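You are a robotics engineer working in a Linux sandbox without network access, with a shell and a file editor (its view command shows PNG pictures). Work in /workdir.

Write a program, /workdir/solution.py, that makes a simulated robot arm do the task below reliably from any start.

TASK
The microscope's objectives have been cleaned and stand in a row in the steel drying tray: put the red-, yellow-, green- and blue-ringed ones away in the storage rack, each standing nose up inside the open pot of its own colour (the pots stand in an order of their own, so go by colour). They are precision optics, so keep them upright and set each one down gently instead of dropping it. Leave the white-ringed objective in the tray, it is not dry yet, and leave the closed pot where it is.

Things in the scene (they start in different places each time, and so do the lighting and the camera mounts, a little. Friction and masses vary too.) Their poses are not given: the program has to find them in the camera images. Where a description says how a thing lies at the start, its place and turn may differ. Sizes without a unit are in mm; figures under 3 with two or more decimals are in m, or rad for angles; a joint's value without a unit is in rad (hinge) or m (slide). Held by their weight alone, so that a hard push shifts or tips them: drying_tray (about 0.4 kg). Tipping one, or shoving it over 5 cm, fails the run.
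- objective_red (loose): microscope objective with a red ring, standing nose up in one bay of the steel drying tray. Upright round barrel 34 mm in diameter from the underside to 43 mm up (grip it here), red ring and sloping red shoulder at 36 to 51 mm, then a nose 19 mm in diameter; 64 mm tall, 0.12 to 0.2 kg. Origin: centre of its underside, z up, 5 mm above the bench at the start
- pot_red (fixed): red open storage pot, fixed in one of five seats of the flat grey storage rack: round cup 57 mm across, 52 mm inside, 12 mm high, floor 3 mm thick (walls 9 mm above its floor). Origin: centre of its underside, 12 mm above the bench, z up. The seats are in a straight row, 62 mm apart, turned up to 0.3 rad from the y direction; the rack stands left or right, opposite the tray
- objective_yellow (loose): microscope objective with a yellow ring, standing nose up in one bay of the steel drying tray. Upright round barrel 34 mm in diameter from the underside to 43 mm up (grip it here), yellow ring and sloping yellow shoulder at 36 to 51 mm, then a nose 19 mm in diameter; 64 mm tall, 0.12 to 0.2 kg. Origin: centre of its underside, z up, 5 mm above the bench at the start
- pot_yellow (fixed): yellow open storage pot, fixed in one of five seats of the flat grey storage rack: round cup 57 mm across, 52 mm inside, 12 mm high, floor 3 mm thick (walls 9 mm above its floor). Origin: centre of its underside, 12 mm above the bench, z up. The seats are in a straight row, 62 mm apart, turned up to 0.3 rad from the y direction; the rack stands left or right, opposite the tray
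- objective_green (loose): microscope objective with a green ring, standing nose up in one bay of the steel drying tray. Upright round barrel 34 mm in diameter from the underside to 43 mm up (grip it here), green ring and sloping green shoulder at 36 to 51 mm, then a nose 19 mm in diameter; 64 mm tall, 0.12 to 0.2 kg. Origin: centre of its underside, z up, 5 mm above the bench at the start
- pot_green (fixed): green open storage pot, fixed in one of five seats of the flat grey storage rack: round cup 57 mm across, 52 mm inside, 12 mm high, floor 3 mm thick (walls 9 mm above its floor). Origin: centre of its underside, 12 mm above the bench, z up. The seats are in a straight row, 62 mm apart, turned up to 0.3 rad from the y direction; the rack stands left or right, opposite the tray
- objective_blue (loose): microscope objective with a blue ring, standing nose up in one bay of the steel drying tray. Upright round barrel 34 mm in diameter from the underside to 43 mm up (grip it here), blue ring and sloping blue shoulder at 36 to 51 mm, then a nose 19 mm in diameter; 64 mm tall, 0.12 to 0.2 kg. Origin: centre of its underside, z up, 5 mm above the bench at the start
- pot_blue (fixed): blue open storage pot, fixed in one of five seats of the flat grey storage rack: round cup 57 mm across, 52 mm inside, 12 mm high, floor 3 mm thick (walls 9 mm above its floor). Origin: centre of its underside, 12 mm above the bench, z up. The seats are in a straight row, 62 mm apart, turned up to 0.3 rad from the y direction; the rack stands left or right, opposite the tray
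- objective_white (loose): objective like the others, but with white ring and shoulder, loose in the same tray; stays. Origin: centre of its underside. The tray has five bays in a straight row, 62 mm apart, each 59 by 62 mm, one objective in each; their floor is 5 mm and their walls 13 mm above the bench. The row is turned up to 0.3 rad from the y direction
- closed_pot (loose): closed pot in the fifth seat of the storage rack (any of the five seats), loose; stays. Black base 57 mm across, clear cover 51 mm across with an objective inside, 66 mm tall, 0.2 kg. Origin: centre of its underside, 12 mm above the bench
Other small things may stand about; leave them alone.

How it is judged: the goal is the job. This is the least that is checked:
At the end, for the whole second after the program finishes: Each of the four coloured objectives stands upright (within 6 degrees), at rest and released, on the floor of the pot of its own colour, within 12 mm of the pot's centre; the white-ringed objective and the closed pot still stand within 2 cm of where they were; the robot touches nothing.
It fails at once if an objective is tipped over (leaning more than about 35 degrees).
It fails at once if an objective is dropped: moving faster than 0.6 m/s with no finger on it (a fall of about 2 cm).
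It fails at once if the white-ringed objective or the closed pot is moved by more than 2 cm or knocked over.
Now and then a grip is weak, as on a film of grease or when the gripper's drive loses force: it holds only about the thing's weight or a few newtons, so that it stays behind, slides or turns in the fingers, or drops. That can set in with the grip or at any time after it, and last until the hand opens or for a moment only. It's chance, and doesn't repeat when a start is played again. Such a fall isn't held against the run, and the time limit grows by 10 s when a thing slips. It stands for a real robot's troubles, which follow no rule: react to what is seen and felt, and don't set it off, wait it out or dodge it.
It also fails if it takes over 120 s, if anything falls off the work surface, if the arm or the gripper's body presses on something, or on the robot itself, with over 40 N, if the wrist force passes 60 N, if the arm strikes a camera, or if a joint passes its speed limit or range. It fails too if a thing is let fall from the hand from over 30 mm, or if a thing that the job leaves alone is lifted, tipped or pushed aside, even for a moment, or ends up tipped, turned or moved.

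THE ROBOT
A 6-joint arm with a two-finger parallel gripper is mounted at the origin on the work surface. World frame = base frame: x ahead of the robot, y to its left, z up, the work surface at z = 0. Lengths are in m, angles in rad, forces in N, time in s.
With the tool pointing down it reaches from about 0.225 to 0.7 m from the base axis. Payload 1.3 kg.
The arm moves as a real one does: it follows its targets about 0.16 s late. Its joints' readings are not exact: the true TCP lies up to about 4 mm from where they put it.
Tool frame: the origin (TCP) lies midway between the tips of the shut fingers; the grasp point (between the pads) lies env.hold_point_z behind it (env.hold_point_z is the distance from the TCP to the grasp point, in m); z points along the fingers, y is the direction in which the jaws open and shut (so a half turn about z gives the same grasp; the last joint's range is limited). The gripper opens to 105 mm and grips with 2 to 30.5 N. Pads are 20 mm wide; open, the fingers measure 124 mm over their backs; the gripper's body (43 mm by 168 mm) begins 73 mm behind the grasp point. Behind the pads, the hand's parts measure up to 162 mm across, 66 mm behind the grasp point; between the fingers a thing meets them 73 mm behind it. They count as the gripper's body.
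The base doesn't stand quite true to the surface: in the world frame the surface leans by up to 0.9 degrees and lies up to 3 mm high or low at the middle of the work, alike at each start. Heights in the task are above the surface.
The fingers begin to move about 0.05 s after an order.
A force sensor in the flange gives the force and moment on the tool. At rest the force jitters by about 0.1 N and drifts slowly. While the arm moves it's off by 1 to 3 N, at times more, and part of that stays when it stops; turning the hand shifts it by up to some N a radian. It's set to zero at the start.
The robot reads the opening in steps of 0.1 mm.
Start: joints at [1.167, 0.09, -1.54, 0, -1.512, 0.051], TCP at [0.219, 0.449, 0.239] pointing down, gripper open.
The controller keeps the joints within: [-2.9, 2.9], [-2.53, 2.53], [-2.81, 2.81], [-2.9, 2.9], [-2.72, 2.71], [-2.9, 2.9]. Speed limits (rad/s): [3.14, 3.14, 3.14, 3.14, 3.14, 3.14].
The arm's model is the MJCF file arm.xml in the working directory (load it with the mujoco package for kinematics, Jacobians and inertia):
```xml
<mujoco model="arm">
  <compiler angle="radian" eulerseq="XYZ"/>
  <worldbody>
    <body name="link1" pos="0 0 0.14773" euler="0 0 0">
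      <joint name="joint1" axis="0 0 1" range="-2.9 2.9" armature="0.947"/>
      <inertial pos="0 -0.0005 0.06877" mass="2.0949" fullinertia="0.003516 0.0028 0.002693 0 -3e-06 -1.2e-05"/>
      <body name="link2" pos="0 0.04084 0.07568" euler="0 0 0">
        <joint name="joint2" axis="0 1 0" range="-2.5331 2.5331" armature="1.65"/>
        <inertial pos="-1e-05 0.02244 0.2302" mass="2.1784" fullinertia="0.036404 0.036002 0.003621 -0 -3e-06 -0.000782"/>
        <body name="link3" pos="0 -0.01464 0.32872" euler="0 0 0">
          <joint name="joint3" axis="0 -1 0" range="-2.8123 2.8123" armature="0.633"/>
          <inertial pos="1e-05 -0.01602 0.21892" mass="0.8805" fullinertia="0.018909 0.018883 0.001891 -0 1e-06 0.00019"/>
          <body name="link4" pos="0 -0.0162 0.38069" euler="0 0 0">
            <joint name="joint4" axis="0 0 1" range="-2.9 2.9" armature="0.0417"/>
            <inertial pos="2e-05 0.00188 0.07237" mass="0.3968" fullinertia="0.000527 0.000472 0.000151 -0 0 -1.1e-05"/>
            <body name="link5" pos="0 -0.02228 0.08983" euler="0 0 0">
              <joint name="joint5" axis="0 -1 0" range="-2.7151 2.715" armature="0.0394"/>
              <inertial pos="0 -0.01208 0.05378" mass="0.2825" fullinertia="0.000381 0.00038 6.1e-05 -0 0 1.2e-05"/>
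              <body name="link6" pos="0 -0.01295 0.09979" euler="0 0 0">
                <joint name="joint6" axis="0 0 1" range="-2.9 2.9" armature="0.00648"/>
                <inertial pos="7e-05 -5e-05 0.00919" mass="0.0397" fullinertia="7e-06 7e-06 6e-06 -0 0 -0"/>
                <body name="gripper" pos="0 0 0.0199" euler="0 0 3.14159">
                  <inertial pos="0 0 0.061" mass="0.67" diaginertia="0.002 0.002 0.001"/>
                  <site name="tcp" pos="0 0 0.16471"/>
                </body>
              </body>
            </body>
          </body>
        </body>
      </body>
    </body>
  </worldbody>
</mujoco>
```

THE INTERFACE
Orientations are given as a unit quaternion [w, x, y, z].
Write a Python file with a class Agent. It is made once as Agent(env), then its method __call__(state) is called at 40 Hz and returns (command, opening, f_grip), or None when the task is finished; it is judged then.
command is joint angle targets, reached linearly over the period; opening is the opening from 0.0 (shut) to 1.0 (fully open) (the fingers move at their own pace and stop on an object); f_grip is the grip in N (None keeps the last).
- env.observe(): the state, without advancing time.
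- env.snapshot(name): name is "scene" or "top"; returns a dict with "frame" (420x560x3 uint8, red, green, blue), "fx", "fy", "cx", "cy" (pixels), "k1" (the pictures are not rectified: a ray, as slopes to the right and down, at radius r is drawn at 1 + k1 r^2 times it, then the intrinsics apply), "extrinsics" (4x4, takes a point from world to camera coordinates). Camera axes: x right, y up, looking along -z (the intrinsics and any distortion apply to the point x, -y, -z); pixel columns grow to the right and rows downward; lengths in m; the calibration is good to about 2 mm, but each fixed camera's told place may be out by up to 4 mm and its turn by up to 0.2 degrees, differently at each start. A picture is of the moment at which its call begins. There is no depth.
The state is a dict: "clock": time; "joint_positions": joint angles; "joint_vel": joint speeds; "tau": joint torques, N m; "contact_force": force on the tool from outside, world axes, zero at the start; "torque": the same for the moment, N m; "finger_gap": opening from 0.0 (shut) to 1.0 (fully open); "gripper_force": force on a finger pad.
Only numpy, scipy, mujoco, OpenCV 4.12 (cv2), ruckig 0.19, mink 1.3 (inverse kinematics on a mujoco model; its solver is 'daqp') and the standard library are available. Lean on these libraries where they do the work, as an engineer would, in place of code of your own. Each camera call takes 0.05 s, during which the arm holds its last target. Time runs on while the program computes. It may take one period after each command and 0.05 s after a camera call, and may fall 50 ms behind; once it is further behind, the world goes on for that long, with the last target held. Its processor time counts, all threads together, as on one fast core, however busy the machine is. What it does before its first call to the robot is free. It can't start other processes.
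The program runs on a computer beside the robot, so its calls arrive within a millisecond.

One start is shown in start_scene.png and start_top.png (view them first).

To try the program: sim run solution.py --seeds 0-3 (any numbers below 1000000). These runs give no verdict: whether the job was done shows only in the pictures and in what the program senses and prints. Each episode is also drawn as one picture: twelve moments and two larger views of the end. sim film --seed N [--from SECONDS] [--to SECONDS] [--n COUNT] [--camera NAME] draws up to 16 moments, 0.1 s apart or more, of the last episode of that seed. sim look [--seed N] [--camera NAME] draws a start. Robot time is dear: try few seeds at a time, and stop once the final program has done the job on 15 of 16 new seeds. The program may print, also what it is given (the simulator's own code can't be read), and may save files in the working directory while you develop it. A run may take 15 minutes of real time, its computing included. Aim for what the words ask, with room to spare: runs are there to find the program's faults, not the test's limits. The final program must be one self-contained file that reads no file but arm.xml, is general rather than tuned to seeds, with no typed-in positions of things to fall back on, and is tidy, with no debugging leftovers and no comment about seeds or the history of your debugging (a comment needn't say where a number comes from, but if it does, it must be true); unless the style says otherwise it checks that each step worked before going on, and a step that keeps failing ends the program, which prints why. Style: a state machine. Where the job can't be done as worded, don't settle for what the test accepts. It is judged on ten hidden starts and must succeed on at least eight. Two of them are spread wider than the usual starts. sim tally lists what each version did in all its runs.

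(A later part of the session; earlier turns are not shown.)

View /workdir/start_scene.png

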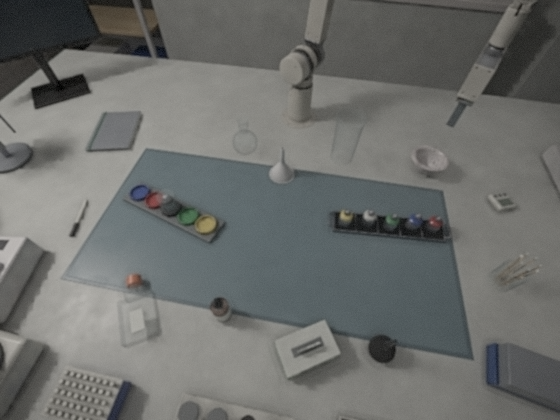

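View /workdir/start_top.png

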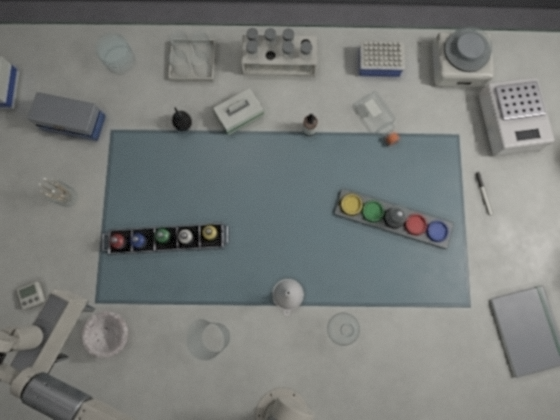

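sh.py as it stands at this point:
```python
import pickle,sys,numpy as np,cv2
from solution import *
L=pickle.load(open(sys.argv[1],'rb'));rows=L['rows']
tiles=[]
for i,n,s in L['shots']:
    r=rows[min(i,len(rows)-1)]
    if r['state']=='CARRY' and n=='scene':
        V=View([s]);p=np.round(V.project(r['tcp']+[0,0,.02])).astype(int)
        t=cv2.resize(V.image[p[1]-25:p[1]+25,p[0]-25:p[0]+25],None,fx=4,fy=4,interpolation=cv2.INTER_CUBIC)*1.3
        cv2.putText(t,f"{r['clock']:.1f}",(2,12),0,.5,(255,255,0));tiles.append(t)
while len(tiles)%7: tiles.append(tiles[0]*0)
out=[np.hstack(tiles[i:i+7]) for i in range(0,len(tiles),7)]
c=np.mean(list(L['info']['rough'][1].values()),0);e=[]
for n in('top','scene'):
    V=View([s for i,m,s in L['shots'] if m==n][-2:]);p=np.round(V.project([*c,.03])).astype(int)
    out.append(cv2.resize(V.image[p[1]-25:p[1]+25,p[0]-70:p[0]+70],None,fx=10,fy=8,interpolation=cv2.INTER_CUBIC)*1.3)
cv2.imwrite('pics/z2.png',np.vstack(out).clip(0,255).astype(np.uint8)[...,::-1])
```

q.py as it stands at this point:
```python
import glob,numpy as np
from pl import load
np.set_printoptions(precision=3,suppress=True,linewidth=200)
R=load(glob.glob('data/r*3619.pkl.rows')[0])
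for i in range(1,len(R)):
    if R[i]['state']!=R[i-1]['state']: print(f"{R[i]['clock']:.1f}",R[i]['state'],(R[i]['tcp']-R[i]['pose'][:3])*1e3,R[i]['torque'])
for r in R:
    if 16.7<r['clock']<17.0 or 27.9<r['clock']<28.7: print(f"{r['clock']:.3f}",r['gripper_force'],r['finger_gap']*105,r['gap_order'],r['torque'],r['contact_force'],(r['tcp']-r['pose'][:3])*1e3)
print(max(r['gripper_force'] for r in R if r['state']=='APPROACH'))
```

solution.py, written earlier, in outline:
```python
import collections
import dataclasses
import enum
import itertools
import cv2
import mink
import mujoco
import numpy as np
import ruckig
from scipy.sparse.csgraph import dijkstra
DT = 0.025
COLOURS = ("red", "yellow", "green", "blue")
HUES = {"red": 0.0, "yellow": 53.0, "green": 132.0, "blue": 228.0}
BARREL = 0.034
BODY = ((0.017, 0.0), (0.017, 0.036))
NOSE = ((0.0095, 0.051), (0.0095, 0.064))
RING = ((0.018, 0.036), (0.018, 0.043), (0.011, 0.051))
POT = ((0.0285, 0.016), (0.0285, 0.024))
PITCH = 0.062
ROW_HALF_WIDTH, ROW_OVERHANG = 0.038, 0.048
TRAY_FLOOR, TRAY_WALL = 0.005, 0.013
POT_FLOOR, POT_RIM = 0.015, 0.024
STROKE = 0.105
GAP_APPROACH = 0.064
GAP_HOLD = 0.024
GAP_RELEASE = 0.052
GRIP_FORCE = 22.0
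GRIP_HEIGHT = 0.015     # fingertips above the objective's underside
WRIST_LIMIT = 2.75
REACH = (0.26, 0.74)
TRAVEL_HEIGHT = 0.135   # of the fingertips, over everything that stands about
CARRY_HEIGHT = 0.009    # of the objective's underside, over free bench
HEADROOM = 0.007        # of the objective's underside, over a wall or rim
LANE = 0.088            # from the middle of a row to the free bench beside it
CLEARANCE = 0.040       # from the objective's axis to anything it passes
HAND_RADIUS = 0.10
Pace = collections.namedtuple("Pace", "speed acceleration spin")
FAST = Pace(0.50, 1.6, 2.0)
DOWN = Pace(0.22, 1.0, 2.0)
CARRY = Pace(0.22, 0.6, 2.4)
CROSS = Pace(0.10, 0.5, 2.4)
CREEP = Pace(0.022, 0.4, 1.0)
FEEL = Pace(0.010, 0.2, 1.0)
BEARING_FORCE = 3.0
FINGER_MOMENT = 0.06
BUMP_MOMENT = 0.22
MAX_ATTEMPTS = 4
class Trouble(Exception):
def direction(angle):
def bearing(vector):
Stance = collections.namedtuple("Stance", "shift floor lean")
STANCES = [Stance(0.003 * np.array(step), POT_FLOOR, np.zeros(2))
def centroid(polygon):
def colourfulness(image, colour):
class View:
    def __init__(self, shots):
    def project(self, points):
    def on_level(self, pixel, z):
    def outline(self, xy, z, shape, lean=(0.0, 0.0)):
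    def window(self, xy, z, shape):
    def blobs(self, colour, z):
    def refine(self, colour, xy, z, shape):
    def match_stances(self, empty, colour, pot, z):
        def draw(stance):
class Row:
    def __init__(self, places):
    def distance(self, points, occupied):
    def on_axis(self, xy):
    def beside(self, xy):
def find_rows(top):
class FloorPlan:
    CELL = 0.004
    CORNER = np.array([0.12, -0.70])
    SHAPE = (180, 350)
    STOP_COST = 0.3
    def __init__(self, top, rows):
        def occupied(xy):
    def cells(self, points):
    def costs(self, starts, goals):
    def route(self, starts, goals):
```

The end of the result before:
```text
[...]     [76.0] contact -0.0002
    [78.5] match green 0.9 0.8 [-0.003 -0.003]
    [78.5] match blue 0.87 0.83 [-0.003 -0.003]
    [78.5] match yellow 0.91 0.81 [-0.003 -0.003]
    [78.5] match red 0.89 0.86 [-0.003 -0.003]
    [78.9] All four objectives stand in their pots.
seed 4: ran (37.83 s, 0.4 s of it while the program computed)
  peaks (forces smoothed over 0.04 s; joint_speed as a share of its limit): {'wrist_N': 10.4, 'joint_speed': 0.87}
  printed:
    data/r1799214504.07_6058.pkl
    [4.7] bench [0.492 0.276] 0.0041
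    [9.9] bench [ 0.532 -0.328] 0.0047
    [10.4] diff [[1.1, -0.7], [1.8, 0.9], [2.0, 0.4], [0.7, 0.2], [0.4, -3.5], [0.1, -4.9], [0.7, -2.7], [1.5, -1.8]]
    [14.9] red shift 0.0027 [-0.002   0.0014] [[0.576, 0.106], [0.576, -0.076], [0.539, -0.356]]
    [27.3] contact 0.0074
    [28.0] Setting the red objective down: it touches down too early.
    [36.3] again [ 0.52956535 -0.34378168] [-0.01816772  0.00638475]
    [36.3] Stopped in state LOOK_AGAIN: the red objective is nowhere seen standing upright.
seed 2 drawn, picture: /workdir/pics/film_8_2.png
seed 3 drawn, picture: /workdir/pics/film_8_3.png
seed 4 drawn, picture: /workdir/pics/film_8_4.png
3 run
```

```bash
cd /workdir; python pl.py data/r*6058.pkl.rows 13.5 35; cat > sh.py <<'E'
import pickle,sys,numpy as np,cv2
from solution import *
L=pickle.load(open(sys.argv[1],'rb'));rows=L['rows']
T=float(sys.argv[2]) if len(sys.argv)>2 else 1e9
idx=max(i for i,n,s in L['shots'] if rows[min(i,len(rows)-1)]['clock']<=T)
c=np.mean(list(L['info']['rough'][int(sys.argv[3]) if len(sys.argv)>3 else 1].values()),0);out=[]
for n in('top','scene'):
    V=View([s for i,m,s in L['shots'] if m==n and i==idx]);p=np.round(V.project([*c,.03])).astype(int)
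    out.append(cv2.resize(V.image[p[1]-45:p[1]+45,p[0]-85:p[0]+85],None,fx=7,fy=7,interpolation=cv2.INTER_CUBIC)*1.3)
cv2.imwrite('pics/z2.png',np.vstack(out).clip(0,255).astype(np.uint8)[...,::-1])
E
python sh.py data/r*6058.pkl
```

View /workdir/pics/z.png

View /workdir/pics/z2.png

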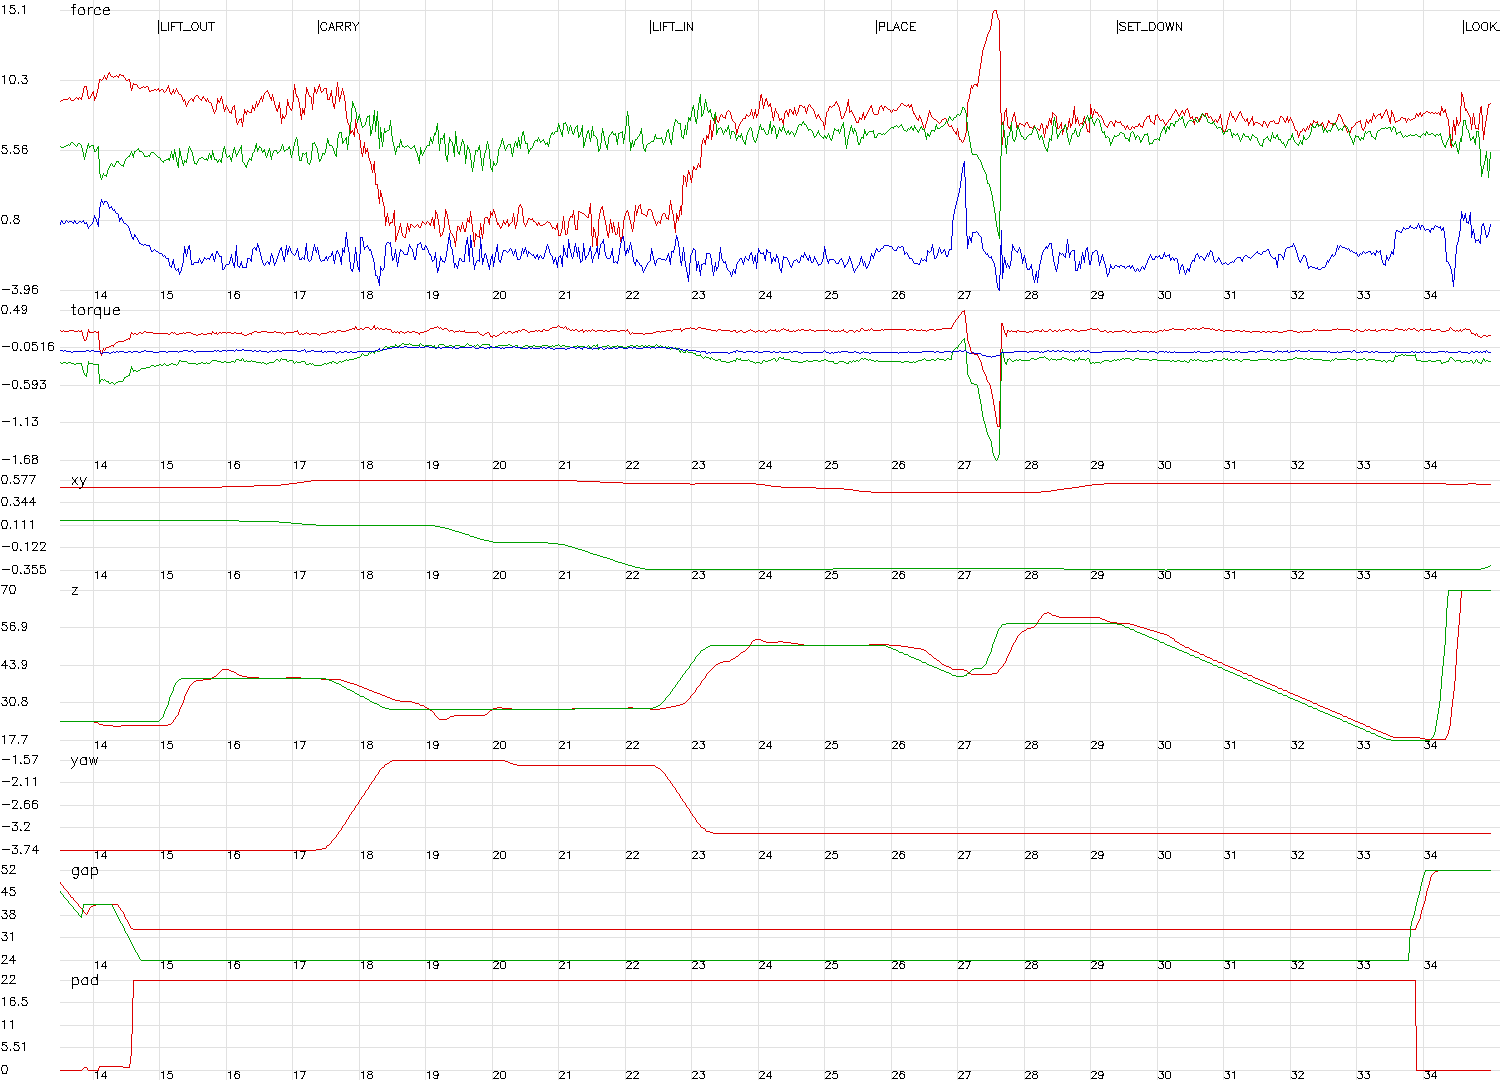

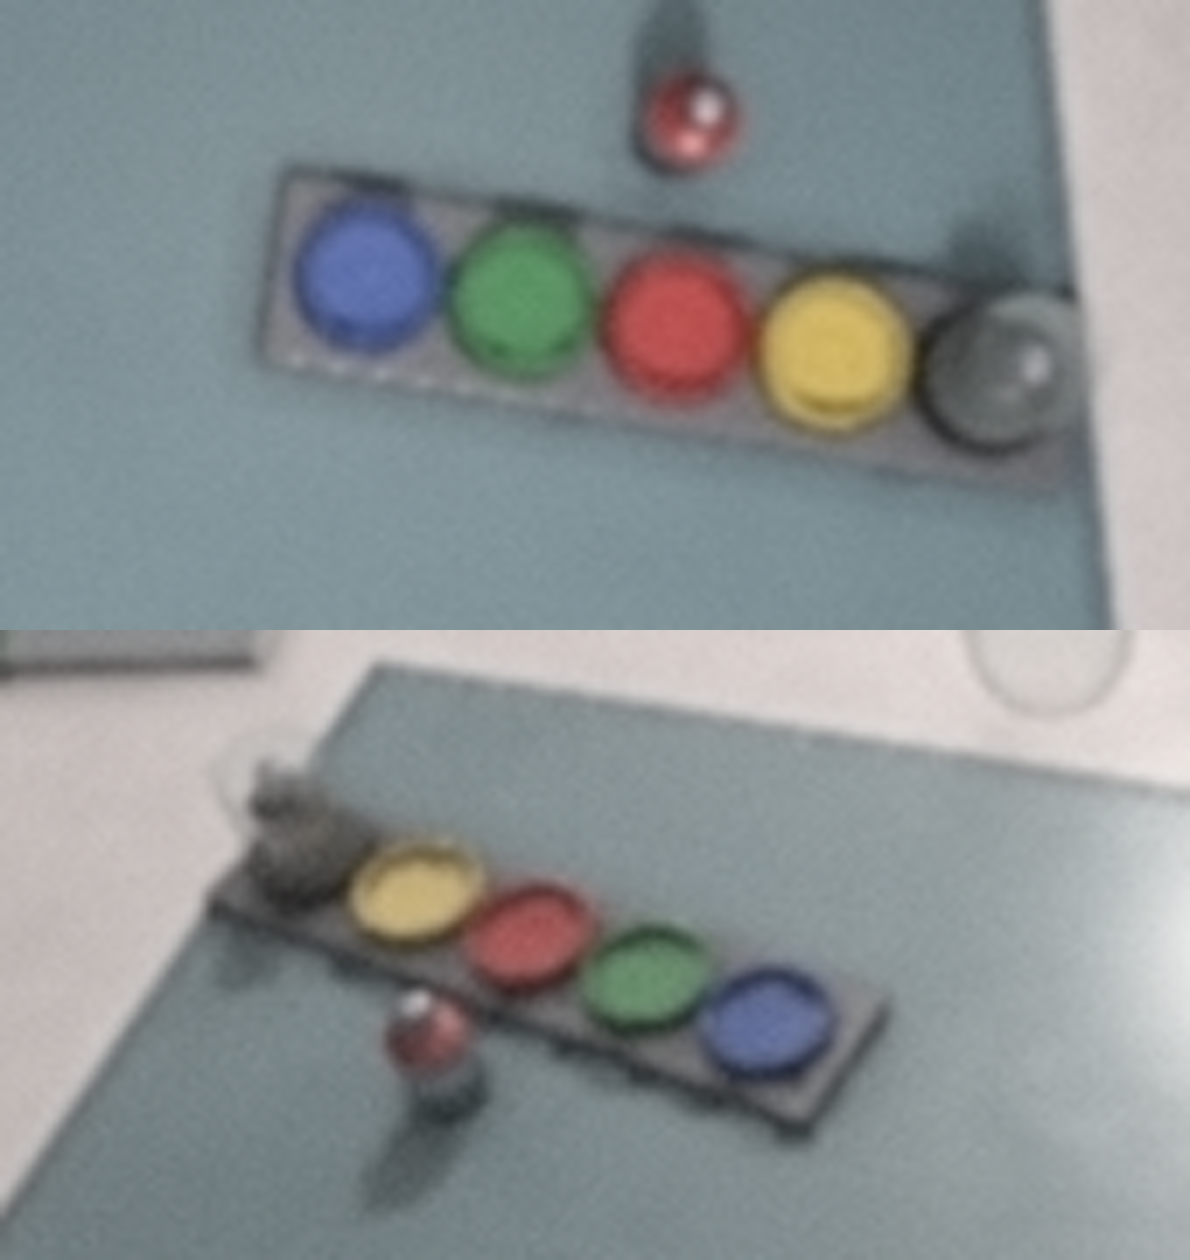

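```bash
cd /workdir; cat > q.py <<'E'
import glob,pickle,numpy as np,solution
from solution import *
np.set_printoptions(precision=1,suppress=True,linewidth=200)
solution.STANCES[:]=[Stance(0.001*np.array(s),POT_FLOOR,np.zeros(2)) for s in itertools.product(range(-10,11),repeat=2)]
import sys
for f in sorted(glob.glob(sys.argv[1] if len(sys.argv)>1 else 'data/r*.pkl')):
    L=pickle.load(open(f,'rb'));R=L['rows'];I=L['info'];print(f,I['blend']*1e3)
    V0=[View([s for i,m,s in L['shots'] if m==n][:3]) for n in('top','scene')]
    V1=[View([s for i,m,s in L['shots'] if m==n][-2:]) for n in('top','scene')]
    print('angles',[round(bearing(Row(r).normal),2) for r in I['rough']])
    for c in COLOURS:
        g=[r for r in R if r['state']=='LIFT_OUT' and r['job'][0]==c];p=[r for r in R if r['state']=='PLACE' and r['job'][0]==c and r['finger_gap']*105<35 and r['pose'][2]<.045]
        if not g or not p: continue
        o=[]
        for k in (0,1):
            pot=V0[k].refine(c,I['rough'][1][c],.004,POT)
            if pot is None: continue
            m=V1[k].match_stances(V0[k],c,pot,.004);o+=[solution.STANCES[m.argmax()].shift*1e3,round(float(m.max()),2)]
        print(c,'pick',g[0]['job'][1]*1e3,(g[0]['tcp'][:2]-g[0]['job'][1])*1e3,round(g[0]['pose'][3],2),'place',p[-1]['job'][2]*1e3,(p[-1]['tcp'][:2]-p[-1]['job'][2])*1e3,round(p[-1]['pose'][3],2),*o)
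E
python q.py; python sh.py data/r*6058.pkl 1 0
```

View /workdir/pics/z2.png

```text
data/r1799214504.07_6055.pkl [-0.6  0.6]
angles [np.float64(-0.27), np.float64(-0.27)]
red pick [496.9 304.9] [-4.8  0.8] -3.41 place [ 401.6 -299.9] [-1.6  0.2] -3.41 [-4.  3.] 0.89 [-7.  3.] 0.95
yellow pick [478.8 252.1] [-3.5  0.3] -3.41 place [ 368.8 -419.5] [-1.  -0.3] -3.41 [-4.  1.] 0.89 [-6. -2.] 0.89
green pick [431.1  69.1] [ 0.2 -0. ] -3.41 place [ 385.2 -359.7] [ 0.1 -0.3] -3.41 [-3.  1.] 0.88 [-3.  2.] 0.91
blue pick [446.8 127.6] [-2.8  0.4] -3.41 place [ 434.4 -180.3] [-0.8  0.2] -3.41 [-4.  0.] 0.87 [-4.  0.] 0.93
data/r1799214504.07_6056.pkl [1.9 1.9]
angles [np.float64(0.25), np.float64(-0.2)]
red pick [ 525.  -312.2] [-0.1 -0.1] 0.25 place [499.5 347.1] [0.6 0.5] -0.2 [-2. -5.] 0.89 [-4. -1.] 0.91
yellow pick [ 494.8 -190.9] [-0.2  0.1] 0.25 place [449.9 104.1] [0.6 0.2] -0.2 [-1. -5.] 0.9 [-3. -3.] 0.93
green pick [461.2 -73.7] [0.  0.1] 0.25 place [474.7 225.6] [0.7 0.5] -0.2 [-2. -5.] 0.89 [-3. -2.] 0.93
blue pick [ 483.4 -134.6] [-0.2  0. ] 0.25 place [487.1 286.4] [0.5 0.4] -0.2 [-2. -4.] 0.87 [-4. -2.] 0.89
data/r1799214504.07_6058.pkl [ 0.4 -0.6]
angles [np.float64(-0.6), np.float64(-0.2)]
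red pick [503.3 155.8] [-3.6  1.4] -3.74 place [ 452.2 -338.6] [-1.3  0.8] -3.34 [4. 9.] 0.07 [-10.  10.] -0.14
```

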